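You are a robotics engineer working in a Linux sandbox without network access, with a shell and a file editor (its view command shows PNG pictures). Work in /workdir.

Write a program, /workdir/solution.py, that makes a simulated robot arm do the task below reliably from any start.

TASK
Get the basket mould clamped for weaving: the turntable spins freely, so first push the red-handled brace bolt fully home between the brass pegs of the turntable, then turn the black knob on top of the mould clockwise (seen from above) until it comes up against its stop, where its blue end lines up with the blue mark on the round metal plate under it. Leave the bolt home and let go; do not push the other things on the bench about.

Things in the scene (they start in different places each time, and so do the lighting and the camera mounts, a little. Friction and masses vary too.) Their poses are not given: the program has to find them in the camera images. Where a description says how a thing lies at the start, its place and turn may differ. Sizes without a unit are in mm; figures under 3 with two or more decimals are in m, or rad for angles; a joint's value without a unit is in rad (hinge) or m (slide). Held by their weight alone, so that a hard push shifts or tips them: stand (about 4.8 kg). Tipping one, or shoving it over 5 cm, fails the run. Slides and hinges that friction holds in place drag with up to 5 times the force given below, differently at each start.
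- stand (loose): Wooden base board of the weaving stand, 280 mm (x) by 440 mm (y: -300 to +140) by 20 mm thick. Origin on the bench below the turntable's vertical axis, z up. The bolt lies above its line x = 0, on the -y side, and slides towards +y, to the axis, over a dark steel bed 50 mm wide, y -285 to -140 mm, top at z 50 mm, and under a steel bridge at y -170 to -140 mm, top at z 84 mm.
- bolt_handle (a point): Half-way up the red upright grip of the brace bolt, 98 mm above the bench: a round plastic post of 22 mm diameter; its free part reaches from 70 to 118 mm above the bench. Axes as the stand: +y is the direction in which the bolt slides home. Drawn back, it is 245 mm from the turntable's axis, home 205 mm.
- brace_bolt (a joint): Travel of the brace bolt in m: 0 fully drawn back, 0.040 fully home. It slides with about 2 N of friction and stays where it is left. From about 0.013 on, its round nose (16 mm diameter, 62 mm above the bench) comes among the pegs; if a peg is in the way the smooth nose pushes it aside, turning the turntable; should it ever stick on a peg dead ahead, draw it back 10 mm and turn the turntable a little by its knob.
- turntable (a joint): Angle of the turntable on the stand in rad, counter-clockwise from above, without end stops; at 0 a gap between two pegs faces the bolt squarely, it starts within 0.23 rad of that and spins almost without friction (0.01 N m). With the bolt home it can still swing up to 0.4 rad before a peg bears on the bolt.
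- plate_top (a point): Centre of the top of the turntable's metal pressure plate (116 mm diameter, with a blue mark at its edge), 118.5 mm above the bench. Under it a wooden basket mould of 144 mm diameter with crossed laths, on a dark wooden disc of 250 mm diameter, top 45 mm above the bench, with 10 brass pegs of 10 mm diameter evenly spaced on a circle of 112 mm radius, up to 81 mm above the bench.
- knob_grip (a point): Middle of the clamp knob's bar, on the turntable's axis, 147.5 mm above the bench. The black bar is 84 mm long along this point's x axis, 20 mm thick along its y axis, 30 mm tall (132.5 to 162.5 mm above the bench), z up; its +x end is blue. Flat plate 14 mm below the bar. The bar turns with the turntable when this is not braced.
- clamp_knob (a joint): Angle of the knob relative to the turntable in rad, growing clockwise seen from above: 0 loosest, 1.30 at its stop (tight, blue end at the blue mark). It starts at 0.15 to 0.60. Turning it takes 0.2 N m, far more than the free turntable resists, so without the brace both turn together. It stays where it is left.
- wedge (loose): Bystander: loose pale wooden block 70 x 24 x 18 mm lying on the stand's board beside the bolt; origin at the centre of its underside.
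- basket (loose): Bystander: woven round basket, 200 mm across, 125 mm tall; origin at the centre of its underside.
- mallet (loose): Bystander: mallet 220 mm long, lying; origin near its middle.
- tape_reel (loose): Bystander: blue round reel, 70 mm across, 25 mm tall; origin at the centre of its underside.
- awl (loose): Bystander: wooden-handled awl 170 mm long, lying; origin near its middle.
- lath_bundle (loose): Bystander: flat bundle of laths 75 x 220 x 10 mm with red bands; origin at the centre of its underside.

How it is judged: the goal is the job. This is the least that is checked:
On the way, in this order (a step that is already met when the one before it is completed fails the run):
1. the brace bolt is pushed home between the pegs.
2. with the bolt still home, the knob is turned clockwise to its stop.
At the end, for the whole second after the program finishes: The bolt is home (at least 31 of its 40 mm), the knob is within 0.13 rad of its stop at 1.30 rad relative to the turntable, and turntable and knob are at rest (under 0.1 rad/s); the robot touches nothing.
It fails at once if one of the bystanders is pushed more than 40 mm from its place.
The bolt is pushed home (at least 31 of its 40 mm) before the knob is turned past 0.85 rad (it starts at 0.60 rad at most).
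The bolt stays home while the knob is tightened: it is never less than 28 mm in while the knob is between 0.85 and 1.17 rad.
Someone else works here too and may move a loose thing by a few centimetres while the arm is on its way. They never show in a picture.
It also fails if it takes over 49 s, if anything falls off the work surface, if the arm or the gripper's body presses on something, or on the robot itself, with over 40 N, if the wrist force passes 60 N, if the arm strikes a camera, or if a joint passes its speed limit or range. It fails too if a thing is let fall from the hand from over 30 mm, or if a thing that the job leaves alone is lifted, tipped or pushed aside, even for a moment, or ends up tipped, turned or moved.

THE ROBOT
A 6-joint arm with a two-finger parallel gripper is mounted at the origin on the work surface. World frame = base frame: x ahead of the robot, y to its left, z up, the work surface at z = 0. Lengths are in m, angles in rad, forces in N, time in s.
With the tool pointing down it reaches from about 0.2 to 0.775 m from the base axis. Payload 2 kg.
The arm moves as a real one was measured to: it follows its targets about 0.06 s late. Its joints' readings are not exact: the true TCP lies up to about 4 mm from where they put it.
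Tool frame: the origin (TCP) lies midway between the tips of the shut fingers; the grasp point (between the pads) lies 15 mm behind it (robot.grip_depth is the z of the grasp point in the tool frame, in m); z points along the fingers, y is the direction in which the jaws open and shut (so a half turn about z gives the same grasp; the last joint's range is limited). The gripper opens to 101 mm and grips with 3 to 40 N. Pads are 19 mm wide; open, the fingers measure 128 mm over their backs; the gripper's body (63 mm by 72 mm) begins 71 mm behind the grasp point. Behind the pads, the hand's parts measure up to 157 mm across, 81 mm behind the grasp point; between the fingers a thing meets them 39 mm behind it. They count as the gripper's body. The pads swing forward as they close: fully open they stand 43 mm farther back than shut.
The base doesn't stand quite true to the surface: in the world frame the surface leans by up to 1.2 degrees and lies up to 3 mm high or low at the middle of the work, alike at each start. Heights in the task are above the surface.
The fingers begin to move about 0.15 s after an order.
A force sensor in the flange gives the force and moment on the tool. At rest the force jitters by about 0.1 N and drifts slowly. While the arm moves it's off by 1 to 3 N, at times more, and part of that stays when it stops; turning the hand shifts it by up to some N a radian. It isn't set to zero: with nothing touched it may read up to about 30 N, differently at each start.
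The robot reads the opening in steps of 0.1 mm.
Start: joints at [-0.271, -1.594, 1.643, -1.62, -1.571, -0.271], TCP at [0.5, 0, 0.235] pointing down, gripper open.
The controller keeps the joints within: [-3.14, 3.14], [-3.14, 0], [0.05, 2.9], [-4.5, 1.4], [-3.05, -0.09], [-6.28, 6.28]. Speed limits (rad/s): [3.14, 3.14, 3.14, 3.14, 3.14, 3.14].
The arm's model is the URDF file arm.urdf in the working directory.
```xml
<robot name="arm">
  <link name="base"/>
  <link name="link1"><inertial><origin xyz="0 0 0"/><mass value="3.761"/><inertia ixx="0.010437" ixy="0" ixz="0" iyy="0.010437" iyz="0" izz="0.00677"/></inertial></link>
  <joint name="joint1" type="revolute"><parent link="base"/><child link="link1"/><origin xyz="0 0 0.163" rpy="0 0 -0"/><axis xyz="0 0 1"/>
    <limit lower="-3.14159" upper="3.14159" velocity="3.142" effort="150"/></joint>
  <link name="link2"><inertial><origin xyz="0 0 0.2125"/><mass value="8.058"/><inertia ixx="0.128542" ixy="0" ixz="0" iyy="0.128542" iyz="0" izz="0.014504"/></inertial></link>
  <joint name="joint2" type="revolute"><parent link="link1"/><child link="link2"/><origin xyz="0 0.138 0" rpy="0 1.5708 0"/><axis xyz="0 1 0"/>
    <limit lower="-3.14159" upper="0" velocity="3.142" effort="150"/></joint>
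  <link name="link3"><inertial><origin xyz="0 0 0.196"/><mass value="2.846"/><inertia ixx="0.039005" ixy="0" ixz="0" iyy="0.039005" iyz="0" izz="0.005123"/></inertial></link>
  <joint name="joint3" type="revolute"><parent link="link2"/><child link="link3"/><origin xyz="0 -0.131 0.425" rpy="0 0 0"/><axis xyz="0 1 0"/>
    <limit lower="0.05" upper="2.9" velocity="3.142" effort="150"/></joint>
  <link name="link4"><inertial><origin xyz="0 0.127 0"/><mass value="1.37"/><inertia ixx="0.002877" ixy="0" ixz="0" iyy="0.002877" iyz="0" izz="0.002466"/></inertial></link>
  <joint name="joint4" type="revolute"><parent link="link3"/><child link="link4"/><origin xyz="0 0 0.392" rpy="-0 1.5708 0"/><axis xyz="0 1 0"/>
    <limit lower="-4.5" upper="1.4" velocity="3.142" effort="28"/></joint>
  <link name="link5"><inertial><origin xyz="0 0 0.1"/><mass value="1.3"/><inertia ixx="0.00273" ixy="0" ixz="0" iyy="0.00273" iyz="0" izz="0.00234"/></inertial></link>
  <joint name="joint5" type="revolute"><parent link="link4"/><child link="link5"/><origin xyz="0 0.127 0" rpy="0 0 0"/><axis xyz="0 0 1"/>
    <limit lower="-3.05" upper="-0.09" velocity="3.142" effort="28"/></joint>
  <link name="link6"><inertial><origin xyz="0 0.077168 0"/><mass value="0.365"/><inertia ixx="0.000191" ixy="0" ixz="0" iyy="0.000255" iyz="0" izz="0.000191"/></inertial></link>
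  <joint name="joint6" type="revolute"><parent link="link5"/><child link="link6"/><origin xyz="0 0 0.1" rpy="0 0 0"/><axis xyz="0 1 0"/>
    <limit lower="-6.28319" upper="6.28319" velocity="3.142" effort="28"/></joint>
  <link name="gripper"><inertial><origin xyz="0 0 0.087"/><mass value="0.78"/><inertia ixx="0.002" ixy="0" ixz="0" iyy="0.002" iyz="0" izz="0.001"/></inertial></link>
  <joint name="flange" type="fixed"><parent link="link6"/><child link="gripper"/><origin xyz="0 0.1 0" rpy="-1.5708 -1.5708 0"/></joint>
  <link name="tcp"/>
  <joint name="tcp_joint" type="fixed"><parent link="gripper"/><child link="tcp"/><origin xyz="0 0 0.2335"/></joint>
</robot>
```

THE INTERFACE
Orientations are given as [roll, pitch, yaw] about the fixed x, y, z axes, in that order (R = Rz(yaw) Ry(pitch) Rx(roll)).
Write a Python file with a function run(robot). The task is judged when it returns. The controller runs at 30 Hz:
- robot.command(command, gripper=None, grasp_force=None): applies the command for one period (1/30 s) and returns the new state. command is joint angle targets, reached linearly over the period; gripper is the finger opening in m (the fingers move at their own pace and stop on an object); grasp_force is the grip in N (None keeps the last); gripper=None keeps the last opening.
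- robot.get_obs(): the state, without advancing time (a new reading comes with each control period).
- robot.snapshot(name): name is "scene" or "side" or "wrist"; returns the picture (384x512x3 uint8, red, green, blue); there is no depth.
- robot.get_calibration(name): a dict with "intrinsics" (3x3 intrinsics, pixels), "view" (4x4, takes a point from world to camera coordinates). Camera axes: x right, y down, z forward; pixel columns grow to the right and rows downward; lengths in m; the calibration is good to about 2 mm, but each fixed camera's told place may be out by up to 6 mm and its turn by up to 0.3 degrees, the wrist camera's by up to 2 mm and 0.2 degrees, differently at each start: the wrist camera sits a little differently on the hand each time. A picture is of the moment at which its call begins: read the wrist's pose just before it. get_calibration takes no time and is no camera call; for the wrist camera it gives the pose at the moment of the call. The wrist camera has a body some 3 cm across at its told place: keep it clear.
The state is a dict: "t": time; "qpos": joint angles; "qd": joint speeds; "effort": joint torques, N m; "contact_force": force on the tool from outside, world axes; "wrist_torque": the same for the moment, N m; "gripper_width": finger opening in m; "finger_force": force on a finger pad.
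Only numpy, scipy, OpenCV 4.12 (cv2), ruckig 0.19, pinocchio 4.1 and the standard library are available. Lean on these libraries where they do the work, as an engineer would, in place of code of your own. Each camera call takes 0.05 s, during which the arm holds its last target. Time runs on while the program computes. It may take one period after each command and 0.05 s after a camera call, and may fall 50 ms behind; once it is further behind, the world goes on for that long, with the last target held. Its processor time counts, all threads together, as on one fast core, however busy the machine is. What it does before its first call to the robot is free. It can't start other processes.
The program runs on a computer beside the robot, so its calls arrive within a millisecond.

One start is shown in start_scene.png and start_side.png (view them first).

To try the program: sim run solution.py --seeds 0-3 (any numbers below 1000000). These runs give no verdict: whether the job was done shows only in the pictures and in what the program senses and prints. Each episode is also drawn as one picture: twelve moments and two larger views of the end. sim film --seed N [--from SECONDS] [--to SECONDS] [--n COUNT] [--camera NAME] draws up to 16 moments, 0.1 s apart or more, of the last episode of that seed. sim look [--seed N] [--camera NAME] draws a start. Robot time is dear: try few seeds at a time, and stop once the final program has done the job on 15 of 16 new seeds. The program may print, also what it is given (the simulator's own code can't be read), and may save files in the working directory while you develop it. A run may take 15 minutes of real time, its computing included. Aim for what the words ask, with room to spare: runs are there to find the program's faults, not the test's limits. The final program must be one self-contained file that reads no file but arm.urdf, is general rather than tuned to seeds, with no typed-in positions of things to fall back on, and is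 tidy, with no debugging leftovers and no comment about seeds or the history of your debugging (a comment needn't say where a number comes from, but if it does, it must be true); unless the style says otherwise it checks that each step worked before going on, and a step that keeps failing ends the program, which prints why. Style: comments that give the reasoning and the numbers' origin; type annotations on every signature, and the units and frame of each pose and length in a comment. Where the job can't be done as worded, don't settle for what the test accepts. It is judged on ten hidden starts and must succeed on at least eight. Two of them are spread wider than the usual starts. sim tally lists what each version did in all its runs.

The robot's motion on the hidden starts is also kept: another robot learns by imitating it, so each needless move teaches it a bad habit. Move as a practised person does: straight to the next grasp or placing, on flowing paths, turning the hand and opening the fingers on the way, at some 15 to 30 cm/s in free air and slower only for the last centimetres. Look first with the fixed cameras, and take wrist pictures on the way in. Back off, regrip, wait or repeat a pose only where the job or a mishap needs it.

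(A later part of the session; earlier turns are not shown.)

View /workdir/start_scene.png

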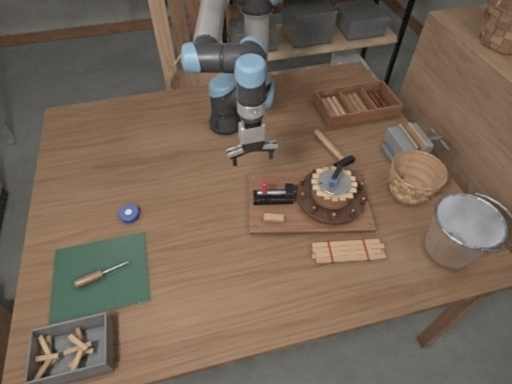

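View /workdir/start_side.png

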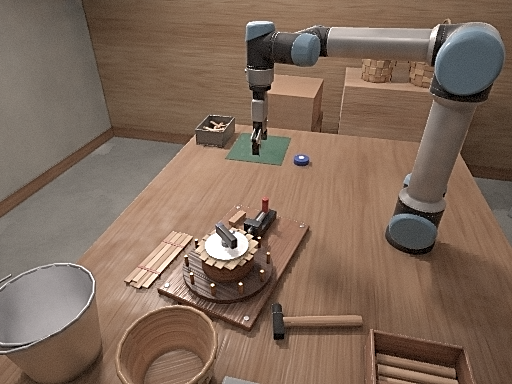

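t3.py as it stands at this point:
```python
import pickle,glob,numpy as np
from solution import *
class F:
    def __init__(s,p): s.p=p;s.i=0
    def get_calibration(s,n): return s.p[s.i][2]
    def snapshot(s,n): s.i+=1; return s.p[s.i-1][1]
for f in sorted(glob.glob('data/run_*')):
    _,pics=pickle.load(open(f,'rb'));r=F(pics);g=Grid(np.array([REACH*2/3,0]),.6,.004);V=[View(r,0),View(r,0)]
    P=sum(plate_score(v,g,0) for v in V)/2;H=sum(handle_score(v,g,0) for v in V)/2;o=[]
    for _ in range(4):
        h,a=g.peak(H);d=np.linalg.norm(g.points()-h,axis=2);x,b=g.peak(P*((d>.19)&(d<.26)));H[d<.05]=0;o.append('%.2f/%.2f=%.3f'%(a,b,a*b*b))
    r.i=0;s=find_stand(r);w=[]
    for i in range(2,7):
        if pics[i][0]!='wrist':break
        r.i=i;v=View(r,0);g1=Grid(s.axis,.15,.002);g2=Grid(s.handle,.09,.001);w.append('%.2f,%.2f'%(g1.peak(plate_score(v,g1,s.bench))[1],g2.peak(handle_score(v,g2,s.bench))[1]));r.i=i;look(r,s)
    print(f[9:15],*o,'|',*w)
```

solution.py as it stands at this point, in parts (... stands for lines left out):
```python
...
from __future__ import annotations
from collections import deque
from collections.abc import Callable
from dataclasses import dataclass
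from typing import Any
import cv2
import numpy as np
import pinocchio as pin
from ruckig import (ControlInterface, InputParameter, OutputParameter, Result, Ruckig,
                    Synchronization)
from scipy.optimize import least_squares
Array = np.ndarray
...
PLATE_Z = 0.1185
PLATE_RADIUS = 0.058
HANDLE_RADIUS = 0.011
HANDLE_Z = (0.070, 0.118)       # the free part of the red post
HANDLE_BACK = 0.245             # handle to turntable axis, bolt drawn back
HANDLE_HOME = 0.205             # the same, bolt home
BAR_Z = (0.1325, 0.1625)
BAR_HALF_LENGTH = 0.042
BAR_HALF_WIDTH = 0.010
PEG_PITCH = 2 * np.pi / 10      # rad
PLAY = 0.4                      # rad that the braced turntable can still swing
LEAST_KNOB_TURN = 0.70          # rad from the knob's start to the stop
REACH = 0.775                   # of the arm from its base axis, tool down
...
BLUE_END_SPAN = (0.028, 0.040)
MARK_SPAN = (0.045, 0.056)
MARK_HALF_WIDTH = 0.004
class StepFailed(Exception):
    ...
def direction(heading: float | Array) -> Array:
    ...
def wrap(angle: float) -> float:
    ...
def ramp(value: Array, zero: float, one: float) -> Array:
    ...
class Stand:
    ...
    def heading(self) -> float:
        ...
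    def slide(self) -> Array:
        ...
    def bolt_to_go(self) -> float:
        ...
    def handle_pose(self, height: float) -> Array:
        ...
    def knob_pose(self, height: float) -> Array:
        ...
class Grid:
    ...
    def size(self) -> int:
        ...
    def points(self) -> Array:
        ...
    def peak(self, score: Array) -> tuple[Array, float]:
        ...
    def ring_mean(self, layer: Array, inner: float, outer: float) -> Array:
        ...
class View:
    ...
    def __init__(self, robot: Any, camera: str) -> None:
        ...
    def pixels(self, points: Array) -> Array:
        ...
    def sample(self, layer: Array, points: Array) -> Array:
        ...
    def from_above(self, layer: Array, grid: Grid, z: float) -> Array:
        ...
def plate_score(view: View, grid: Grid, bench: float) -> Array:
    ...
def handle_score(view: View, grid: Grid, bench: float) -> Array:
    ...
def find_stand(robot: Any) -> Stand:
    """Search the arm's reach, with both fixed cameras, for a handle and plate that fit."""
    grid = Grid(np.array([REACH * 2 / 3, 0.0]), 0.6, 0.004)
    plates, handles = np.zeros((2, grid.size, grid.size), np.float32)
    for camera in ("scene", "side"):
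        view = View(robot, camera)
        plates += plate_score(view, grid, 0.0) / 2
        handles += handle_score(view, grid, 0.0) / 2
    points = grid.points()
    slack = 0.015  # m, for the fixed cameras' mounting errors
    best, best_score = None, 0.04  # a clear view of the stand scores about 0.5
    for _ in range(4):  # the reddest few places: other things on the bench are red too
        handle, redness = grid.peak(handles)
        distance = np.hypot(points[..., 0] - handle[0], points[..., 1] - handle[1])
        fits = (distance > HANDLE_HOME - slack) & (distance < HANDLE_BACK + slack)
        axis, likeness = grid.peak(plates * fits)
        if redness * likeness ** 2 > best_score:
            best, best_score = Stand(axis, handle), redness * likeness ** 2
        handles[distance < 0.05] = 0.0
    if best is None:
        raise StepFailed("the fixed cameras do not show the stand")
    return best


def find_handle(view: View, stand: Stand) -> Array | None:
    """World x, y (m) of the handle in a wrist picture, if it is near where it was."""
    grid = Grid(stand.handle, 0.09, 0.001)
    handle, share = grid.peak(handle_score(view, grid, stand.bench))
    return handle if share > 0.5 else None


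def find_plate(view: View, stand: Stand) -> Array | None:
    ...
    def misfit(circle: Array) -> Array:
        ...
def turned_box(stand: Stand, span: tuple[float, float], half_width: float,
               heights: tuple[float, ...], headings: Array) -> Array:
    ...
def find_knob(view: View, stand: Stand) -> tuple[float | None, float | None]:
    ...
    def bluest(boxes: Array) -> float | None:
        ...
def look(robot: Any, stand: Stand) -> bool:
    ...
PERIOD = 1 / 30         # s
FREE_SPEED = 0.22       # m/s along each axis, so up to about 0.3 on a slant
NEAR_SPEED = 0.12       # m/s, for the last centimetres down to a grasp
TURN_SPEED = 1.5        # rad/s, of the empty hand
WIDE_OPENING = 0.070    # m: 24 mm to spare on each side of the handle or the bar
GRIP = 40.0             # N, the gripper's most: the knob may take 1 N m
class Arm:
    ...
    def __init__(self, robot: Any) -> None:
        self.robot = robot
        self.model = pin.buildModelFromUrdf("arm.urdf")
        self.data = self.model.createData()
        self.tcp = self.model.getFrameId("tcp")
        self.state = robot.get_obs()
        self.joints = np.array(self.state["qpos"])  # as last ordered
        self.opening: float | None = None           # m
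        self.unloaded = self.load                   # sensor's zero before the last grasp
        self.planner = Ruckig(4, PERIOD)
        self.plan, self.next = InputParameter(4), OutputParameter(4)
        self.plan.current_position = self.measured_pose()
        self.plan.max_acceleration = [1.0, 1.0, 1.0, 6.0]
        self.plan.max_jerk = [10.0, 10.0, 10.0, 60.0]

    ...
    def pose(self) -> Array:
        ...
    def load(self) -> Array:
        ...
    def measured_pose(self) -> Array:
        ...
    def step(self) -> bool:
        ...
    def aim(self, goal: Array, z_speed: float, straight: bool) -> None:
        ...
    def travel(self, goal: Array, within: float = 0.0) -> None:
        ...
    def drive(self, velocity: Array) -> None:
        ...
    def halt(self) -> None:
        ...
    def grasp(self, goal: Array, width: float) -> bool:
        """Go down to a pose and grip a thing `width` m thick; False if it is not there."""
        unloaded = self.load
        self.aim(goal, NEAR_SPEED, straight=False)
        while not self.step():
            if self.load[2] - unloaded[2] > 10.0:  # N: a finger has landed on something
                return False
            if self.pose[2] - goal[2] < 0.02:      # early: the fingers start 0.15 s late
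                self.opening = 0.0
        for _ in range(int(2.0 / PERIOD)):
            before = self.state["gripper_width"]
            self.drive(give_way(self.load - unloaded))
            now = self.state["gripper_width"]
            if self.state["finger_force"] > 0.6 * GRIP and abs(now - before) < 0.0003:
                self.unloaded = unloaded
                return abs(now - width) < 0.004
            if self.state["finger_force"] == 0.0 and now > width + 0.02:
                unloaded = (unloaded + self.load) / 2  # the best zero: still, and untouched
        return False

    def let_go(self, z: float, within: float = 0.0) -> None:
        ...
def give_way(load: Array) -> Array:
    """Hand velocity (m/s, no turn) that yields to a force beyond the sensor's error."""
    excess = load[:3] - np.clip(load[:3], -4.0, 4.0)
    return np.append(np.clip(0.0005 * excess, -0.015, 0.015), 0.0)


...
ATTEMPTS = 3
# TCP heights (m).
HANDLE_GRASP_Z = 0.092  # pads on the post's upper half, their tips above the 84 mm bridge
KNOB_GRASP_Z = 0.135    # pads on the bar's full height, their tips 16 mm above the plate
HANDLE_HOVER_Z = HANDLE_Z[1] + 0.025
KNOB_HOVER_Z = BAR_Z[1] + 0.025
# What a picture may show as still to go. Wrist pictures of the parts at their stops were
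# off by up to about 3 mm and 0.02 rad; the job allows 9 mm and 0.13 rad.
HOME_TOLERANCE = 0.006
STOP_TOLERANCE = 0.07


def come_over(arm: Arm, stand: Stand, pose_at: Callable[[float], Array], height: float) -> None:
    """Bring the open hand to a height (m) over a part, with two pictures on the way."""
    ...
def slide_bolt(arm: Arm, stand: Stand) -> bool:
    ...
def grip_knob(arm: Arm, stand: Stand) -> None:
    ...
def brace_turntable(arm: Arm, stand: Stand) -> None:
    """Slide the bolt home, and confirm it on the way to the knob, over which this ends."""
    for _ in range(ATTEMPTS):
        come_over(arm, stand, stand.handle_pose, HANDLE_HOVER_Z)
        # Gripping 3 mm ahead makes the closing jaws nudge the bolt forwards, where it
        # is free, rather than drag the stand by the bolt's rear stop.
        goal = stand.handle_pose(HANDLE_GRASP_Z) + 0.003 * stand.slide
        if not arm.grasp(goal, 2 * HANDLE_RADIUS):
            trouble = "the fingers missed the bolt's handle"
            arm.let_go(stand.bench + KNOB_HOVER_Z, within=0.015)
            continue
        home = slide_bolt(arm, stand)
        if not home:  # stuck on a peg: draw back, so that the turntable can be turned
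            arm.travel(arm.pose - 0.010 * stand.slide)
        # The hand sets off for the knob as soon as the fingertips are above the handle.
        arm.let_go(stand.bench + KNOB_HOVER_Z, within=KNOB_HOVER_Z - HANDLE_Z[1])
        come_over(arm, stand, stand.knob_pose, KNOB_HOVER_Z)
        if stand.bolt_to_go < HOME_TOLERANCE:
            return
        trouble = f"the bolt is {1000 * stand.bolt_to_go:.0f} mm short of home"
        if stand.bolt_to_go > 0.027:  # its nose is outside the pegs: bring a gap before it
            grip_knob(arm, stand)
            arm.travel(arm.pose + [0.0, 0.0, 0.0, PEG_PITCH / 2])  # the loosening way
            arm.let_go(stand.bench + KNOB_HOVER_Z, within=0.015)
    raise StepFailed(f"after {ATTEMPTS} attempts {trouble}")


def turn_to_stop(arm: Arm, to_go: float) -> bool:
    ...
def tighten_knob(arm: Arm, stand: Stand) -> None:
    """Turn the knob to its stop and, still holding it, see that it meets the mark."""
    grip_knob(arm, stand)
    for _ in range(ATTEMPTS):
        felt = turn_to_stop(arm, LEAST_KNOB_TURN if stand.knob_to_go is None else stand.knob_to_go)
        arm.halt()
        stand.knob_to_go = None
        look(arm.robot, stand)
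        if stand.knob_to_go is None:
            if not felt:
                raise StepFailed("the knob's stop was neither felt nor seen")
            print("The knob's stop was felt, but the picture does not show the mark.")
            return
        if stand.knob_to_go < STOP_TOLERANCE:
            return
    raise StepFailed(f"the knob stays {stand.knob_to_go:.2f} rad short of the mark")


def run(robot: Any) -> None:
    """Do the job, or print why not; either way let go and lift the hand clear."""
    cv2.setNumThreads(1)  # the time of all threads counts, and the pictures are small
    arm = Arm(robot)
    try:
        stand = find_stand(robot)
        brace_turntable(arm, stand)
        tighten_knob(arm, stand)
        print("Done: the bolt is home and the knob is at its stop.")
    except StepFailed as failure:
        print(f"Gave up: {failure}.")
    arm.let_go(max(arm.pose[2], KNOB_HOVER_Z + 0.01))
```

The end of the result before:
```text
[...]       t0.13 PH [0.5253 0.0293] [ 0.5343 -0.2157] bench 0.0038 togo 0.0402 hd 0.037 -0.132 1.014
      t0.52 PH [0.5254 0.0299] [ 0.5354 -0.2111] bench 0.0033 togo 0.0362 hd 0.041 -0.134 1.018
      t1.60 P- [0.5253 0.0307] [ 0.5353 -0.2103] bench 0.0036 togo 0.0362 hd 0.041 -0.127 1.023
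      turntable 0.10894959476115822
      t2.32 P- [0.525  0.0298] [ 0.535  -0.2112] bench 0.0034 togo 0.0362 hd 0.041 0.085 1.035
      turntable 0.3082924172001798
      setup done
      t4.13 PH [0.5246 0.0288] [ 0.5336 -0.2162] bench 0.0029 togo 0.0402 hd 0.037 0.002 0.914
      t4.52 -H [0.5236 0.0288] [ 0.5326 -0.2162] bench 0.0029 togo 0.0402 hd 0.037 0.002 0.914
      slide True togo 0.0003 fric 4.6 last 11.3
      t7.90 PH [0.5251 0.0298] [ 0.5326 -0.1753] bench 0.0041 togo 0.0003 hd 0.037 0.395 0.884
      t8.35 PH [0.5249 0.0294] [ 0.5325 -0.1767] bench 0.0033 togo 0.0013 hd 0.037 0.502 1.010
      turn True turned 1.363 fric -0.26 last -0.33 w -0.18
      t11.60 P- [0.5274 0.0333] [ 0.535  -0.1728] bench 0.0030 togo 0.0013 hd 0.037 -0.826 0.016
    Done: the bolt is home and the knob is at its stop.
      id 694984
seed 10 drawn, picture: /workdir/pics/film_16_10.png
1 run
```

```bash
cd /workdir; python3 - <<'E'
s=open('solution.py').read()
def rep(a,b):
    global s
    assert s.count(a)==1,a
    s=s.replace(a,b)
rep("    points = grid.points()\n","    handles -= grid.ring_mean(handles, 0.02, 0.05)  # a lone post, not a stretch of reddish wood\n    points = grid.points()\n")
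rep("None, 0.04  # a clear view of the stand scores about 0.5","None, 0.04  # in sample pictures the stand scored 0.15 to 0.3")
rep("""    return handle if share > 0.5 else None
""","""    # A post cut off by the picture's edge would be placed wrongly.
    top = handle + (HANDLE_RADIUS + 0.004) * direction(np.arange(8) * np.pi / 4).T
    outline = np.column_stack([top, np.full(8, stand.bench + HANDLE_Z[1])])
    in_frame = np.isfinite(view.sample(view.red, outline[None])).all()
    return handle if share > 0.5 and in_frame else None
""")
open('solution.py','w').write(s)
E
sed -i 's|;o=\[\]|;o=[];H-=g.ring_mean(H,.02,.05)|' t3.py; python3 t3.py | cut -d'|' -f1
cat solution.py rec.part > f3.py; cat >> f3.py <<'E'
_s2=slide_bolt;_k=0
def slide_bolt(a,s):
    global _k
    _k+=1
    if _k>1: return _s2(a,s)
    a.travel(a.pose+(s.bolt_to_go-0.003-0.024)*s.slide); s.handle=a.pose[:2]; print('  fake jam'); return False
_g2=Arm.grasp;_m=0
def _g3(s,goal,w):
    global _m
    _m+=1
    return _g2(s,goal+([-0.03,0,0,0] if _m==1 else 0),w)
Arm.grasp=_g3
E
sim run f3.py --seeds 11
```

```text
104390 0.67/0.64=0.271 0.20/0.39=0.032 0.10/0.64=0.039 0.08/0.39=0.012 
243237 0.60/0.53=0.172 0.16/0.30=0.014 0.13/0.53=0.036 0.11/0.07=0.001 
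267823 0.51/0.53=0.143 0.16/0.53=0.045 0.07/0.01=0.000 0.06/0.22=0.003 
297975 0.55/0.55=0.166 0.15/0.24=0.009 0.05/0.23=0.003 0.04/0.05=0.000 
505165 0.60/0.55=0.179 0.23/0.02=0.000 0.18/0.55=0.055 0.16/0.27=0.011 
583650 0.65/0.61=0.242 0.16/0.29=0.013 0.15/0.61=0.056 0.08/0.13=0.001 
694984 0.50/0.42=0.089 0.13/0.42=0.024 0.13/0.02=0.000 0.11/0.24=0.007 
698982 0.50/0.55=0.151 0.15/0.55=0.046 0.14/0.34=0.016 0.08/0.02=0.000 
955194 0.68/0.61=0.250 0.19/0.61=0.072 0.15/0.37=0.021 0.07/0.36=0.009 
966998 0.66/0.51=0.170 0.19/0.03=0.000 0.16/0.27=0.012 0.14/0.51=0.037 
997649 0.68/0.64=0.280 0.14/0.25=0.009 0.08/0.64=0.031 0.07/0.57=0.021 
seed 11: ran (20.62 s)
  peaks (forces smoothed over 0.04 s; joint_speed as a share of its limit): {'wrist_N': 15.32, 'joint_speed': 0.34}
  printed:
      fixed    [0.4527 0.188 ] [ 0.4927 -0.06  ]
      t0.37 PH [0.4489 0.1873] [ 0.4809 -0.0577] bench -0.0033 togo 0.0421 hd 0.130 -0.606 0.744
      t0.72 PH [0.4487 0.1876] [ 0.4807 -0.0574] bench -0.0033 togo 0.0421 hd 0.130 -0.606 0.744
      GRASP MISSED 3.4667 -0.0
      t4.23 PH [0.4479 0.1905] [ 0.4779 -0.0585] bench -0.0033 togo 0.0458 hd 0.120 -0.606 0.744
      t4.72 PH [0.4501 0.1885] [ 0.4801 -0.0565] bench -0.0033 togo 0.0418 hd 0.122 -0.606 0.744
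      fake jam
      t7.83 PH [0.4507 0.1916] [ 0.4805 -0.0477] bench 0.0012 togo 0.0362 hd 0.124 -0.603 0.747
      t8.22 P- [0.4506 0.1926] [ 0.4804 -0.0467] bench 0.0022 togo 0.0362 hd 0.124 -0.571 0.776
      t11.37 PH [0.4497 0.1863] [ 0.4815 -0.053 ] bench -0.0008 togo 0.0365 hd 0.132 -0.294 0.712
      t11.75 PH [0.4495 0.1861] [ 0.4803 -0.0522] bench -0.0008 togo 0.0354 hd 0.129 -0.294 0.712
      slide True togo -0.0025 fric 3.4 last 9.3
      t15.30 PH [0.4504 0.191 ] [ 0.4764 -0.0158] bench 0.0006 togo 0.0034 hd 0.125 -0.281 0.738
      t15.68 PH [0.4505 0.1912] [ 0.4775 -0.0136] bench 0.0028 togo 0.0016 hd 0.131 -0.242 0.772
      turn True turned 1.136 fric 0.11 last 0.34 w -0.18
      t18.47 P- [0.4527 0.194 ] [ 0.4797 -0.0108] bench 0.0010 togo 0.0016 hd 0.131 -1.379 -0.004
    Done: the bolt is home and the knob is at its stop.
      id 103204
seed 11 drawn, picture: /workdir/pics/film_17_11.png
1 run
```

```bash
cd /workdir; python3 - <<'E'
s=open('solution.py').read()
def rep(a,b):
    global s
    assert s.count(a)==1,a
    s=s.replace(a,b)
rep("None, 0.04  # in sample pictures the stand scored 0.15 to 0.3","None, 0.02  # in sample pictures the stand scored 0.09 to 0.28")
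rep('''            if self.state["finger_force"] > 0.6''','''            if now < width - 0.004:
                return False
            if self.state["finger_force"] > 0.6''')
rep("return abs(now - width) < 0.004","return now < width + 0.004")
rep("about 3 mm and 0.02 rad","about 3 mm and 0.03 rad")
rep('''HOME_TOLERANCE:
            return
''','''HOME_TOLERANCE:
            print(f"The bolt is home ({1000 * stand.bolt_to_go:+.1f} mm measured to go).")
            return
''')
rep('''STOP_TOLERANCE:
            return
''','''STOP_TOLERANCE:
            print(f"The knob is at the mark ({stand.knob_to_go:+.3f} rad measured to go); "
                  f"its stop was {'felt' if felt else 'not felt'}.")
            return
''')
rep('''        print("Done: the bolt is home and the knob is at its stop.")\n''','')
rep("    excess = load[:3] - np.clip(load[:3], -4.0, 4.0)\n","    excess = load[:3] - np.clip(load[:3], -4.0, 4.0)  # N; in motion the sensor is 1 to 3 N off\n    # A low gain (m/s per N), because the arm is stiff and follows 0.06 s late.\n")
rep("[1.0, 1.0, 1.0, 6.0]\n","[1.0, 1.0, 1.0, 6.0]  # m/s^2 and rad/s^2\n")
rep("[10.0, 10.0, 10.0, 60.0]\n","[10.0, 10.0, 10.0, 60.0]      # full acceleration in 0.1 s\n")
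rep("        if stand.bolt_to_go > 0.027:  # its nose is outside the pegs: bring a gap before it","        if stand.bolt_to_go > 0.027:  # under 13 mm in, so clear of the pegs: offer it a gap")
open('solution.py','w').write(s)
E
sed -n '1,90p;245,600p' solution.py; awk 'length>100' solution.py; python3 -m pyflakes solution.py
```

```text
"""Clamp the basket mould: slide the brace bolt home, then turn the knob to its stop.

The fixed cameras find the stand and wrist pictures taken on the way in refine it. The
hand points down throughout. Both end stops are found by touch and confirmed by sight.

Units are m, rad, s, N and N m. Positions are in the world (robot base) frame unless a
comment says otherwise. A "height" is measured from the bench. A "heading" is an angle
about world z, counter-clockwise from world x. A hand "pose" is [x, y, z, heading] of
the TCP, the heading being that of the hand's camera side; the jaws close across it.
"""
from __future__ import annotations

from collections import deque
from collections.abc import Callable
from dataclasses import dataclass
from typing import Any

import cv2
import numpy as np
import pinocchio as pin
from ruckig import (ControlInterface, InputParameter, OutputParameter, Result, Ruckig,
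                    Synchronization)
from scipy.optimize import least_squares

Array = np.ndarray

# The stand, from the task description (m; *_Z are heights above the bench).
PLATE_Z = 0.1185
PLATE_RADIUS = 0.058
HANDLE_RADIUS = 0.011
HANDLE_Z = (0.070, 0.118)       # the free part of the red post
HANDLE_BACK = 0.245             # handle to turntable axis, bolt drawn back
HANDLE_HOME = 0.205             # the same, bolt home
BAR_Z = (0.1325, 0.1625)
BAR_HALF_LENGTH = 0.042
BAR_HALF_WIDTH = 0.010
PEG_PITCH = 2 * np.pi / 10      # rad
PLAY = 0.4                      # rad that the braced turntable can still swing
LEAST_KNOB_TURN = 0.70          # rad from the knob's start to the stop
REACH = 0.775                   # of the arm from its base axis, tool down

# Read off wrist pictures (m); the spans run along a radius of the turntable.
BLUE_END_SPAN = (0.028, 0.040)
MARK_SPAN = (0.045, 0.056)
MARK_HALF_WIDTH = 0.004


class StepFailed(Exception):
    """A step did not work; the message says why."""


def direction(heading: float | Array) -> Array:
    """Unit vector (world x, y) of a heading; one column each for several headings."""
    return np.array([np.cos(heading), np.sin(heading)])


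def wrap(angle: float) -> float:
    """The same angle within -pi..pi."""
    return float((angle + np.pi) % (2 * np.pi) - np.pi)


def ramp(value: Array, zero: float, one: float) -> Array:
    """Soft threshold: 0 at `zero`, 1 at `one`, clipped beyond them."""
    return np.clip((value - zero) / (one - zero), 0.0, 1.0)


# --------------------------------------------------------------------------- seeing

@dataclass
class Stand:
    """What is known of the stand."""

    axis: Array                      # turntable axis, world x, y (m)
    handle: Array                    # bolt handle, world x, y (m)
    bench: float = 0.0               # world z of the bench under the stand (m)
    knob: float | None = None        # heading of the knob's blue end, once seen
    knob_to_go: float | None = None  # clockwise turn from there to the mark, once seen

    @property
    def heading(self) -> float:
        """Heading of the stand's x axis; the bolt slides along its y axis."""
        dx, dy = self.axis - self.handle
        return float(np.arctan2(-dx, dy))

    @property
    def slide(self) -> Array:
        """Change of the hand's pose per m that the bolt slides towards home."""
        return np.append(direction(self.heading + np.pi / 2), [0.0, 0.0])

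    @property
    if np.mean(np.abs(fit.fun) < 0.0015) < 0.6:
        return None
    scale = PLATE_RADIUS / fit.x[2] if whole else 1.0
    return view.eye + scale * (np.append(fit.x[:2], z) - view.eye)


def turned_box(stand: Stand, span: tuple[float, float], half_width: float,
               heights: tuple[float, ...], headings: Array) -> Array:
    """World points (m) filling a box that lies along a turntable radius, per heading."""
    along, across, z = (a.ravel() for a in np.meshgrid(
        np.linspace(*span, 4), np.linspace(-half_width, half_width, 11), heights))
    cos, sin = direction(headings)[..., None]
    return np.stack(np.broadcast_arrays(stand.axis[0] + cos * along - sin * across,
                                        stand.axis[1] + sin * along + cos * across,
                                        stand.bench + z), axis=-1)


def find_knob(view: View, stand: Stand) -> tuple[float | None, float | None]:
    """Headings of the knob's blue end and of the blue mark; None for one not seen."""
    headings = np.linspace(-np.pi, np.pi, 720, endpoint=False)
    # Only the top of the blue end is used: its glossy sides mirror the plate.
    ends = turned_box(stand, BLUE_END_SPAN, BAR_HALF_WIDTH, (BAR_Z[1],), headings)
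    marks = turned_box(stand, MARK_SPAN, MARK_HALF_WIDTH, (PLATE_Z,), headings)
    # Blue is judged against the bare plate, which takes on the colour of the light.
    steel = float(np.median(np.nan_to_num(view.sample(view.warmth, marks))))
    blue = ramp(steel - view.warmth, 0.03, 0.18)

    def bluest(boxes: Array) -> float | None:
        share = np.nan_to_num(view.sample(blue, boxes)).mean(axis=1)
        if share.max() < 0.2:  # low, because glare fades the blue
            return None
        x, y = direction(headings) @ np.maximum(share - 0.85 * share.max(), 0.0)
        return float(np.arctan2(y, x))

    end = bluest(ends)
    if end is None:
        return None, None
    # Seen at a slant the blue end can cover the plate's edge and pass for the mark.
    bar = turned_box(stand, (0.0, BAR_HALF_LENGTH + 0.003), BAR_HALF_WIDTH + 0.003,
                     BAR_Z, np.array([end]))
    cv2.fillConvexPoly(blue, cv2.convexHull(np.rint(view.pixels(bar[0])).astype(np.int32)), 0.0)
    return end, bluest(marks)


def look(robot: Any, stand: Stand) -> bool:
    """Bring `stand` up to date from a wrist picture; False if it shows none of it."""
    view = View(robot, "wrist")
    plate = find_plate(view, stand)
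    if plate is not None:
        stand.handle = stand.handle + plate[:2] - stand.axis
        stand.axis, stand.bench = plate[:2], plate[2] - PLATE_Z
        knob, mark = find_knob(view, stand)
        if knob is not None:
            stand.knob = knob
            if mark is not None:
                stand.knob_to_go = wrap(knob - mark)
    handle = find_handle(view, stand)
    if handle is not None:
        if plate is None:
            # A shift beyond the fixed cameras' error means that someone has moved the
            # stand, and may have turned it: they must tell anew which way it lies.
            moved = np.linalg.norm(handle - stand.handle) > 0.015
            layout = find_stand(robot) if moved else stand
            stand.axis = handle + layout.axis - layout.handle
        stand.handle = handle
    return plate is not None or handle is not None


# --------------------------------------------------------------------------- moving

PERIOD = 1 / 30         # s
FREE_SPEED = 0.22       # m/s along each axis, so up to about 0.3 on a slant
NEAR_SPEED = 0.12       # m/s, for the last centimetres down to a grasp
TURN_SPEED = 1.5        # rad/s, of the empty hand
WIDE_OPENING = 0.070    # m: 24 mm to spare on each side of the handle or the bar
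GRIP = 40.0             # N, the gripper's most: the knob may take 1 N m


class Arm:
    """Jerk-limited motion of the hand whose goal can be changed on the way."""

    def __init__(self, robot: Any) -> None:
        self.robot = robot
        self.model = pin.buildModelFromUrdf("arm.urdf")
        self.data = self.model.createData()
        self.tcp = self.model.getFrameId("tcp")
        self.state = robot.get_obs()
        self.joints = np.array(self.state["qpos"])  # as last ordered
        self.opening: float | None = None           # m
        self.unloaded = self.load                   # sensor's zero before the last grasp
        self.planner = Ruckig(4, PERIOD)
        self.plan, self.next = InputParameter(4), OutputParameter(4)
        self.plan.current_position = self.measured_pose()
        self.plan.max_acceleration = [1.0, 1.0, 1.0, 6.0]  # m/s^2 and rad/s^2
        self.plan.max_jerk = [10.0, 10.0, 10.0, 60.0]      # full acceleration in 0.1 s

    @property
    def pose(self) -> Array:
        """The hand's pose as last ordered."""
        return np.array(self.plan.current_position)

    @property
    def load(self) -> Array:
        """Force on the hand (world x, y, z; N) and moment about z (N m), not zeroed."""
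        return np.append(self.state["contact_force"], self.state["wrist_torque"][2])

    def measured_pose(self) -> Array:
        """The hand's pose by the joint readings."""
        pin.framesForwardKinematics(self.model, self.data, np.asarray(self.state["qpos"]))
        frame = self.data.oMf[self.tcp]
        return np.append(frame.translation, np.arctan2(frame.rotation[1, 0], frame.rotation[0, 0]))

    def step(self) -> bool:
        """Follow the plan for one period; True once it is finished."""
        result = self.planner.update(self.plan, self.next)
        self.next.pass_to_input(self.plan)
        pose = self.pose
        rotation = pin.rpy.rpyToMatrix(np.pi, 0.0, pose[3])
        joints = self.joints.copy()
        for _ in range(3):  # Newton steps; the last order is only millimetres away
            jacobian = pin.computeFrameJacobian(self.model, self.data, joints, self.tcp,
                                                pin.LOCAL_WORLD_ALIGNED)
            pin.framesForwardKinematics(self.model, self.data, joints)
            frame = self.data.oMf[self.tcp]
            joints += np.linalg.solve(jacobian, np.append(
                pose[:3] - frame.translation, pin.log3(rotation @ frame.rotation.T)))
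        if np.any(np.abs(joints - self.joints) > 0.9 * self.model.velocityLimit * PERIOD):
            raise StepFailed("the stand is beyond the arm's safe reach")
        self.joints = joints
        self.state = self.robot.command(joints, self.opening, GRIP)
        return result == Result.Finished

    def aim(self, goal: Array, z_speed: float, straight: bool) -> None:
        """Plan for a pose, along a line or with z (at `z_speed` m/s) in its own time."""
        together = Synchronization.Phase if straight else Synchronization.Time
        self.plan.control_interface = ControlInterface.Position
        self.plan.per_dof_synchronization = [
            together, together, together if straight else Synchronization.No, together]
        self.plan.target_position = goal
        self.plan.target_velocity = np.zeros(4)
        self.plan.max_velocity = [FREE_SPEED, FREE_SPEED, z_speed, TURN_SPEED]

    def travel(self, goal: Array, within: float = 0.0) -> None:
        """Make for a pose; return `within` m of it, still moving, to flow into the next."""
        # Height is gained at once, which arcs the hand over what lies in between.
        self.aim(goal, FREE_SPEED, straight=goal[2] < self.pose[2])
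        while not self.step():
            rest = goal - self.pose
            if np.linalg.norm(rest[:3]) < within and abs(rest[3]) < within / 0.05:
                return  # heading counts by how far it moves a finger 0.05 m out

    def drive(self, velocity: Array) -> None:
        """Move for one period at a rate of change of the pose (m/s and rad/s)."""
        self.plan.control_interface = ControlInterface.Velocity
        self.plan.per_dof_synchronization = [Synchronization.No] * 4
        self.plan.target_velocity = velocity
        self.step()

    def halt(self) -> None:
        """Brake to a standstill."""
        while np.abs(self.plan.current_velocity).max() > 1e-6:
            self.drive(np.zeros(4))

    def grasp(self, goal: Array, width: float) -> bool:
        """Go down to a pose and grip a thing `width` m thick; False if it is not there."""
        unloaded = self.load
        self.aim(goal, NEAR_SPEED, straight=False)
        while not self.step():
            if self.load[2] - unloaded[2] > 10.0:  # N: a finger has landed on something
                return False
            if self.pose[2] - goal[2] < 0.02:      # early: the fingers start 0.15 s late
                self.opening = 0.0
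        for _ in range(int(2.0 / PERIOD)):
            before = self.state["gripper_width"]
            self.drive(give_way(self.load - unloaded))
            now = self.state["gripper_width"]
            if now < width - 0.004:
                return False
            if self.state["finger_force"] > 0.6 * GRIP and abs(now - before) < 0.0003:
                self.unloaded = unloaded
                return now < width + 0.004
            if self.state["finger_force"] == 0.0 and now > width + 0.02:
                unloaded = (unloaded + self.load) / 2  # the best zero: still, and untouched
        return False

    def let_go(self, z: float, within: float = 0.0) -> None:
        """Open the fingers and, once they are free, rise to `within` m of world z (m)."""
        free = min(self.state["gripper_width"] + 0.004, WIDE_OPENING - 0.004)
        self.opening = WIDE_OPENING
        for _ in range(int(2.0 / PERIOD)):
            if self.state["gripper_width"] > free:
                break
            self.drive(np.zeros(4))
        else:
            raise StepFailed("the fingers do not open")
        goal = self.pose
        goal[2] = z
        self.travel(goal, within)


def give_way(load: Array) -> Array:
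    """Hand velocity (m/s, no turn) that yields to a force beyond the sensor's error."""
    excess = load[:3] - np.clip(load[:3], -4.0, 4.0)  # N; in motion the sensor is 1 to 3 N off
    # A low gain (m/s per N), because the arm is stiff and follows 0.06 s late.
    return np.append(np.clip(0.0005 * excess, -0.015, 0.015), 0.0)


# -------------------------------------------------------------------------- the job

ATTEMPTS = 3
# TCP heights (m).
HANDLE_GRASP_Z = 0.092  # pads on the post's upper half, their tips above the 84 mm bridge
KNOB_GRASP_Z = 0.135    # pads on the bar's full height, their tips 16 mm above the plate
HANDLE_HOVER_Z = HANDLE_Z[1] + 0.025
KNOB_HOVER_Z = BAR_Z[1] + 0.025
# What a picture may show as still to go. Wrist pictures of the parts at their stops were
# off by up to about 3 mm and 0.03 rad; the job allows 9 mm and 0.13 rad.
HOME_TOLERANCE = 0.006
STOP_TOLERANCE = 0.07


def come_over(arm: Arm, stand: Stand, pose_at: Callable[[float], Array], height: float) -> None:
    """Bring the open hand to a height (m) over a part, with two pictures on the way."""
    arm.opening = WIDE_OPENING
    arm.travel(pose_at(height), within=0.085)
    look(arm.robot, stand)
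    for _ in range(ATTEMPTS + 1):
        # The last picture comes as late as it can, since someone may move the stand.
        goal = pose_at(height)
        arm.travel(goal, within=0.015)
        if not look(arm.robot, stand):
            found = find_stand(arm.robot)
            stand.axis, stand.handle = found.axis, found.handle
        elif np.linalg.norm((pose_at(height) - goal)[:2]) < 0.008:
            return  # so small a correction is made on the way down
    raise StepFailed("the wrist camera gets no steady sight of the stand")


def slide_bolt(arm: Arm, stand: Stand) -> bool:
    """Push the gripped handle until the bolt stops; False if that is well short of home."""
    history: list[float] = []
    for _ in range(int(5.0 / PERIOD)):
        stand.handle = stand.handle + stand.slide[:2] * (
            (arm.measured_pose()[:2] - stand.handle) @ stand.slide[:2])
        load = arm.load - arm.unloaded
        history.append(-load @ stand.slide)
        # In trials the stand itself slid at 12 N, hardly more than the bolt's friction
        # of up to 10 N, so a stop is told by a rise over the friction met so far. Short
        # of home it has to last, or it is only a peg being knocked aside.
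        limit = min(np.median(history) + 3.0, 14.0) if len(history) > 10 else 14.0  # N
        home = stand.bolt_to_go < 0.007
        if min(history[-2 if home else -4:]) > limit and len(history) >= 4:
            return home
        if stand.bolt_to_go < -0.005:  # past home by more than the cameras' error
            return True
        speed = np.clip(5.0 * (stand.bolt_to_go - 0.002), 0.010, 0.050)  # m/s: ease in
        # Yield across the slide only, and lean on the handle (10 N past give_way's
        # dead band) so that the stand sits more firmly on the bench.
        across = load + history[-1] * stand.slide - [0.0, 0.0, 14.0, 0.0]
        arm.drive(speed * stand.slide + give_way(across))
    return False


def grip_knob(arm: Arm, stand: Stand) -> None:
    """From over the knob, grip the middle of its bar."""
    for _ in range(ATTEMPTS):
        if stand.knob is None:
            raise StepFailed("the knob's blue end cannot be seen")
        if arm.grasp(stand.knob_pose(KNOB_GRASP_Z), 2 * BAR_HALF_WIDTH):
            return
        arm.let_go(stand.bench + KNOB_HOVER_Z, within=0.015)
        come_over(arm, stand, stand.knob_pose, KNOB_HOVER_Z)
    raise StepFailed("the fingers keep missing the knob")


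def brace_turntable(arm: Arm, stand: Stand) -> None:
    """Slide the bolt home, and confirm it on the way to the knob, over which this ends."""
    for _ in range(ATTEMPTS):
        come_over(arm, stand, stand.handle_pose, HANDLE_HOVER_Z)
        # Gripping 3 mm ahead makes the closing jaws nudge the bolt forwards, where it
        # is free, rather than drag the stand by the bolt's rear stop.
        goal = stand.handle_pose(HANDLE_GRASP_Z) + 0.003 * stand.slide
        if not arm.grasp(goal, 2 * HANDLE_RADIUS):
            trouble = "the fingers missed the bolt's handle"
            arm.let_go(stand.bench + KNOB_HOVER_Z, within=0.015)
            continue
        home = slide_bolt(arm, stand)
        if not home:  # stuck on a peg: draw back, so that the turntable can be turned
            arm.travel(arm.pose - 0.010 * stand.slide)
        # The hand sets off for the knob as soon as the fingertips are above the handle.
        arm.let_go(stand.bench + KNOB_HOVER_Z, within=KNOB_HOVER_Z - HANDLE_Z[1])
        come_over(arm, stand, stand.knob_pose, KNOB_HOVER_Z)
        if stand.bolt_to_go < HOME_TOLERANCE:
            print(f"The bolt is home ({1000 * stand.bolt_to_go:+.1f} mm measured to go).")
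            return
        trouble = f"the bolt is {1000 * stand.bolt_to_go:.0f} mm short of home"
        if stand.bolt_to_go > 0.027:  # under 13 mm in, so clear of the pegs: offer it a gap
            grip_knob(arm, stand)
            arm.travel(arm.pose + [0.0, 0.0, 0.0, PEG_PITCH / 2])  # the loosening way
            arm.let_go(stand.bench + KNOB_HOVER_Z, within=0.015)
    raise StepFailed(f"after {ATTEMPTS} attempts {trouble}")


def turn_to_stop(arm: Arm, to_go: float) -> bool:
    """Turn the gripped knob clockwise, about `to_go` rad; True if its stop was felt."""
    start = arm.measured_pose()[3]
    play = 0.0
    history: deque[tuple[float, float]] = deque(maxlen=4)  # turn and moment, last 0.1 s
    for _ in range(int(10.0 / PERIOD)):
        load = arm.load - arm.unloaded
        turned = wrap(start - arm.measured_pose()[3])
        history.append((turned, load[3]))
        # The sensor's zero shifts as the hand turns (in trials by up to 0.9 N m a
        # radian), so only sudden rises count. The first, by the knob's 0.2 N m or more,
        # is a peg coming to bear on the bolt; until then the turntable swings along.
        # The next one is the stop.
        if load[3] - history[0][1] > 0.15:
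            if turned > min(PLAY + 0.15, to_go - 0.03):
                return True
            play = history[0][0]
        rest = to_go + play - turned
        if rest < -0.15:  # past the mark by more than a picture's error
            return False
        velocity = give_way(load)
        velocity[3] = -np.clip(4.0 * (rest - 0.03), 0.18, 0.9)  # rad/s: ease into the stop
        arm.drive(velocity)
    return False


def tighten_knob(arm: Arm, stand: Stand) -> None:
    """Turn the knob to its stop and, still holding it, see that it meets the mark."""
    grip_knob(arm, stand)
    for _ in range(ATTEMPTS):
        felt = turn_to_stop(arm, LEAST_KNOB_TURN if stand.knob_to_go is None else stand.knob_to_go)
        arm.halt()
        stand.knob_to_go = None
        look(arm.robot, stand)
        if stand.knob_to_go is None:
            if not felt:
                raise StepFailed("the knob's stop was neither felt nor seen")
            print("The knob's stop was felt, but the picture does not show the mark.")
            return
        if stand.knob_to_go < STOP_TOLERANCE:
            print(f"The knob is at the mark ({stand.knob_to_go:+.3f} rad measured to go); "
                  f"its stop was {'felt' if felt else 'not felt'}.")
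            return
    raise StepFailed(f"the knob stays {stand.knob_to_go:.2f} rad short of the mark")


def run(robot: Any) -> None:
    """Do the job, or print why not; either way let go and lift the hand clear."""
    cv2.setNumThreads(1)  # the time of all threads counts, and the pictures are small
    arm = Arm(robot)
    try:
        stand = find_stand(robot)
        brace_turntable(arm, stand)
```

```bash
cd /workdir; sim run solution.py --seeds 100-107
```

```text
seed 100: ran (10.28 s)
  peaks (forces smoothed over 0.04 s; joint_speed as a share of its limit): {'wrist_N': 16.85, 'joint_speed': 0.5}
  printed:
    The bolt is home (+2.4 mm measured to go).
    The knob is at the mark (+0.021 rad measured to go); its stop was felt.
seed 101: ran (9.32 s)
  peaks (forces smoothed over 0.04 s; joint_speed as a share of its limit): {'wrist_N': 16.86, 'joint_speed': 0.35}
  printed:
    The bolt is home (+0.9 mm measured to go).
    The knob is at the mark (-0.009 rad measured to go); its stop was felt.
seed 102: ran (9.88 s)
  peaks (forces smoothed over 0.04 s; joint_speed as a share of its limit): {'wrist_N': 16.95, 'joint_speed': 0.29}
  printed:
    The bolt is home (+3.9 mm measured to go).
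    The knob is at the mark (-0.008 rad measured to go); its stop was felt.
seed 103: ran (9.98 s)
  peaks (forces smoothed over 0.04 s; joint_speed as a share of its limit): {'wrist_N': 15.29, 'joint_speed': 0.33}
  printed:
    The bolt is home (+2.0 mm measured to go).
    The knob is at the mark (+0.011 rad measured to go); its stop was felt.
seed 104: ran (9.52 s)
  peaks (forces smoothed over 0.04 s; joint_speed as a share of its limit): {'wrist_N': 17.06, 'joint_speed': 0.3}
  printed:
    The bolt is home (+1.2 mm measured to go).
    The knob is at the mark (-0.000 rad measured to go); its stop was felt.
seed 105: ran (10.05 s)
  peaks (forces smoothed over 0.04 s; joint_speed as a share of its limit): {'wrist_N': 16.97, 'joint_speed': 0.29}
  printed:
    The bolt is home (+2.8 mm measured to go).
    The knob is at the mark (-0.005 rad measured to go); its stop was felt.
seed 106: ran (10.55 s)
  peaks (forces smoothed over 0.04 s; joint_speed as a share of its limit): {'wrist_N': 16.6, 'joint_speed': 0.29}
  printed:
    The bolt is home (+1.1 mm measured to go).
    The knob's stop was felt, but the picture does not show the mark.
seed 107: ran (10.25 s)
  peaks (forces smoothed over 0.04 s; joint_speed as a share of its limit): {'wrist_N': 17.28, 'joint_speed': 0.29}
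  printed:
    The bolt is home (+1.3 mm measured to go).
    The knob is at the mark (-0.005 rad measured to go); its stop was felt.
seed 100 drawn, picture: /workdir/pics/film_25_100.png
seed 101 drawn, picture: /workdir/pics/film_25_101.png
seed 102 drawn, picture: /workdir/pics/film_25_102.png
seed 103 drawn, picture: /workdir/pics/film_25_103.png
seed 104 drawn, picture: /workdir/pics/film_25_104.png
seed 105 drawn, picture: /workdir/pics/film_25_105.png
seed 106 drawn, picture: /workdir/pics/film_25_106.png
seed 107 drawn, picture: /workdir/pics/film_25_107.png
8 run
```

```bash
cd /workdir; cat > mont.py <<'E'
import sys,cv2,numpy as np
I=[cv2.imread(f)[675:1025,130:530] for f in sys.argv[1:]]
cv2.imwrite('/tmp/a.png',np.vstack([np.hstack(I[k:k+4]) for k in range(0,len(I),4)]))
E
python3 mont.py pics/film_25_10?.png; sim film --seed 106 --from 7.8 --to 9.3 --n 6 --camera wrist
```

View /tmp/a.png

```text
picture: /workdir/pics/part_0_106.png
```

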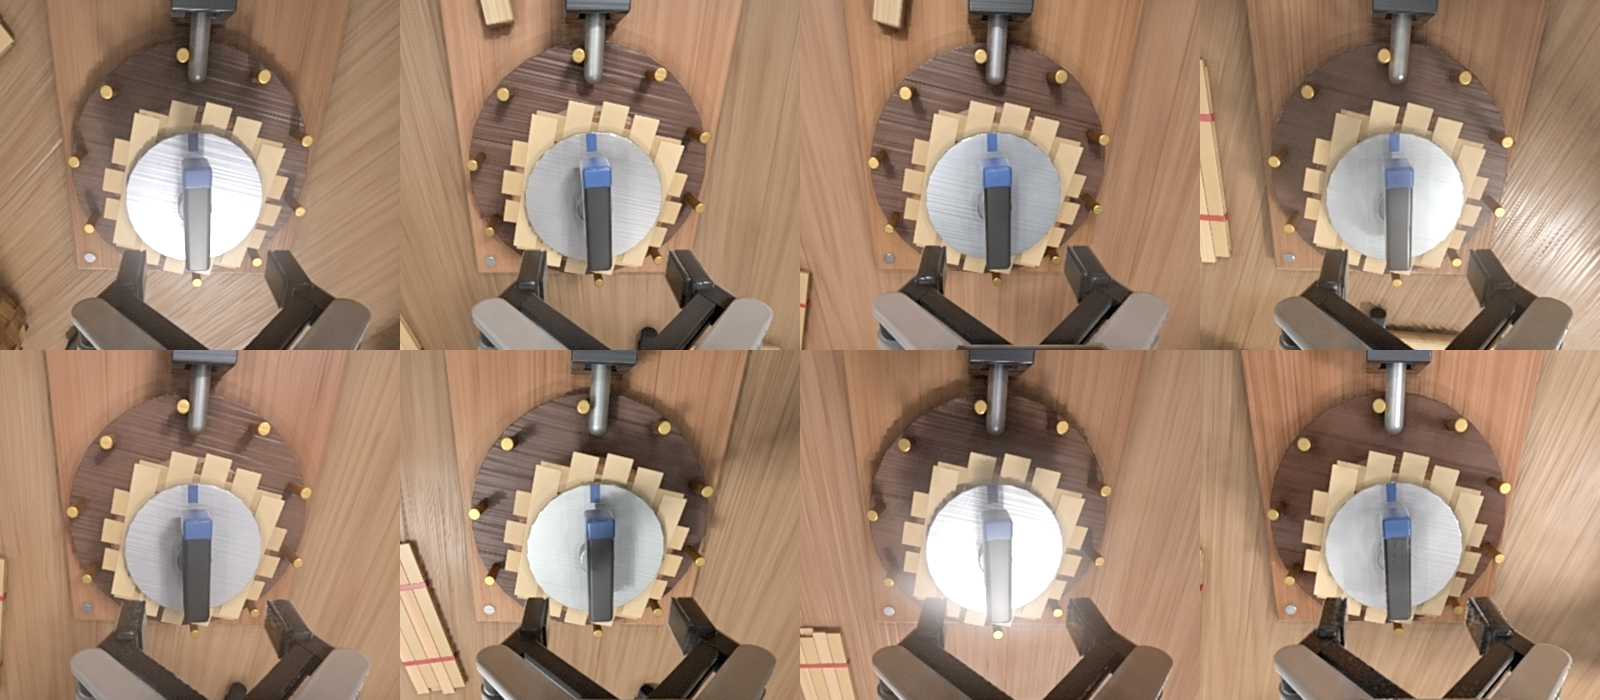

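View /workdir/pics/part_0_106.png

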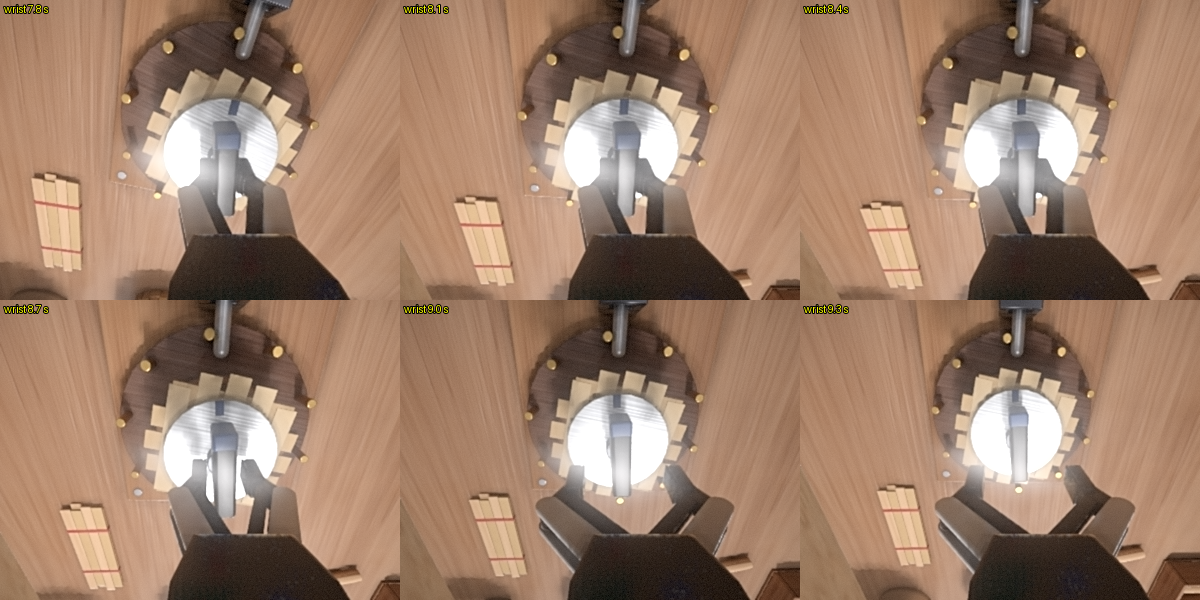

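```bash
cd /workdir; sim run solution.py --seeds 108-115; python3 mont.py pics/film_*_10[89].png pics/film_*_11[0-5].png; sim tally
```

View /tmp/a.png

```text
seed 108: ran (9.72 s)
  peaks (forces smoothed over 0.04 s; joint_speed as a share of its limit): {'wrist_N': 20.86, 'joint_speed': 0.29}
  printed:
    The bolt is home (+2.0 mm measured to go).
    The knob is at the mark (-0.009 rad measured to go); its stop was felt.
seed 109: ran (10.08 s)
  peaks (forces smoothed over 0.04 s; joint_speed as a share of its limit): {'wrist_N': 16.2, 'joint_speed': 0.29}
  printed:
    The bolt is home (-0.3 mm measured to go).
    The knob is at the mark (-0.008 rad measured to go); its stop was felt.
seed 110: ran (9.65 s)
  peaks (forces smoothed over 0.04 s; joint_speed as a share of its limit): {'wrist_N': 16.23, 'joint_speed': 0.51}
  printed:
    The bolt is home (+3.2 mm measured to go).
    The knob is at the mark (-0.013 rad measured to go); its stop was felt.
seed 111: ran (10.32 s)
  peaks (forces smoothed over 0.04 s; joint_speed as a share of its limit): {'wrist_N': 14.61, 'joint_speed': 0.29}
  printed:
    The bolt is home (+2.2 mm measured to go).
    The knob is at the mark (+0.000 rad measured to go); its stop was felt.
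seed 112: ran (9.45 s)
  peaks (forces smoothed over 0.04 s; joint_speed as a share of its limit): {'wrist_N': 14.58, 'joint_speed': 0.54}
  printed:
    The bolt is home (+2.4 mm measured to go).
    The knob is at the mark (+0.000 rad measured to go); its stop was felt.
seed 113: ran (9.72 s)
  peaks (forces smoothed over 0.04 s; joint_speed as a share of its limit): {'wrist_N': 17.97, 'joint_speed': 0.32}
  printed:
    The bolt is home (+1.0 mm measured to go).
    The knob is at the mark (-0.002 rad measured to go); its stop was felt.
seed 114: ran (10.45 s)
  peaks (forces smoothed over 0.04 s; joint_speed as a share of its limit): {'wrist_N': 14.79, 'joint_speed': 0.29}
  printed:
    The bolt is home (+2.2 mm measured to go).
    The knob is at the mark (-0.003 rad measured to go); its stop was felt.
seed 115: ran (10.08 s)
  peaks (forces smoothed over 0.04 s; joint_speed as a share of its limit): {'wrist_N': 14.9, 'joint_speed': 0.29}
  printed:
    The bolt is home (+2.8 mm measured to go).
    The knob is at the mark (-0.008 rad measured to go); its stop was felt.
seed 108 drawn, picture: /workdir/pics/film_33_108.png
seed 109 drawn, picture: /workdir/pics/film_33_109.png
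seed 110 drawn, picture: /workdir/pics/film_33_110.png
seed 111 drawn, picture: /workdir/pics/film_33_111.png
seed 112 drawn, picture: /workdir/pics/film_33_112.png
seed 113 drawn, picture: /workdir/pics/film_33_113.png
seed 114 drawn, picture: /workdir/pics/film_33_114.png
seed 115 drawn, picture: /workdir/pics/film_33_115.png
8 run
version 1, probe.py: 5 runs, on seeds 0-4; peak wrist force 0 N, highest fall 0 mm, largest shift of a thing to be left alone 0 mm
version 2, dev.py: 3 runs, on seeds 0-2; peak wrist force 14 N, highest fall 0 mm, largest shift of a thing to be left alone 10 mm
version 3, dev.py: 6 runs, on seeds 3-8; peak wrist force 19 N, highest fall 0 mm, largest shift of a thing to be left alone 1 mm
version 4, f1.py: 1 runs, on seeds 9; peak wrist force 17 N, highest fall 0 mm, largest shift of a thing to be left alone 0 mm
version 5, f2.py: 1 runs, on seeds 10; peak wrist force 16 N, highest fall 0 mm, largest shift of a thing to be left alone 1 mm
version 6, f3.py: 1 runs, on seeds 11; peak wrist force 15 N, highest fall 0 mm, largest shift of a thing to be left alone 0 mm
version 7, solution.py as it stands: 16 runs, on seeds 100-115; peak wrist force 21 N, highest fall 0 mm, largest shift of a thing to be left alone 17 mm
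```

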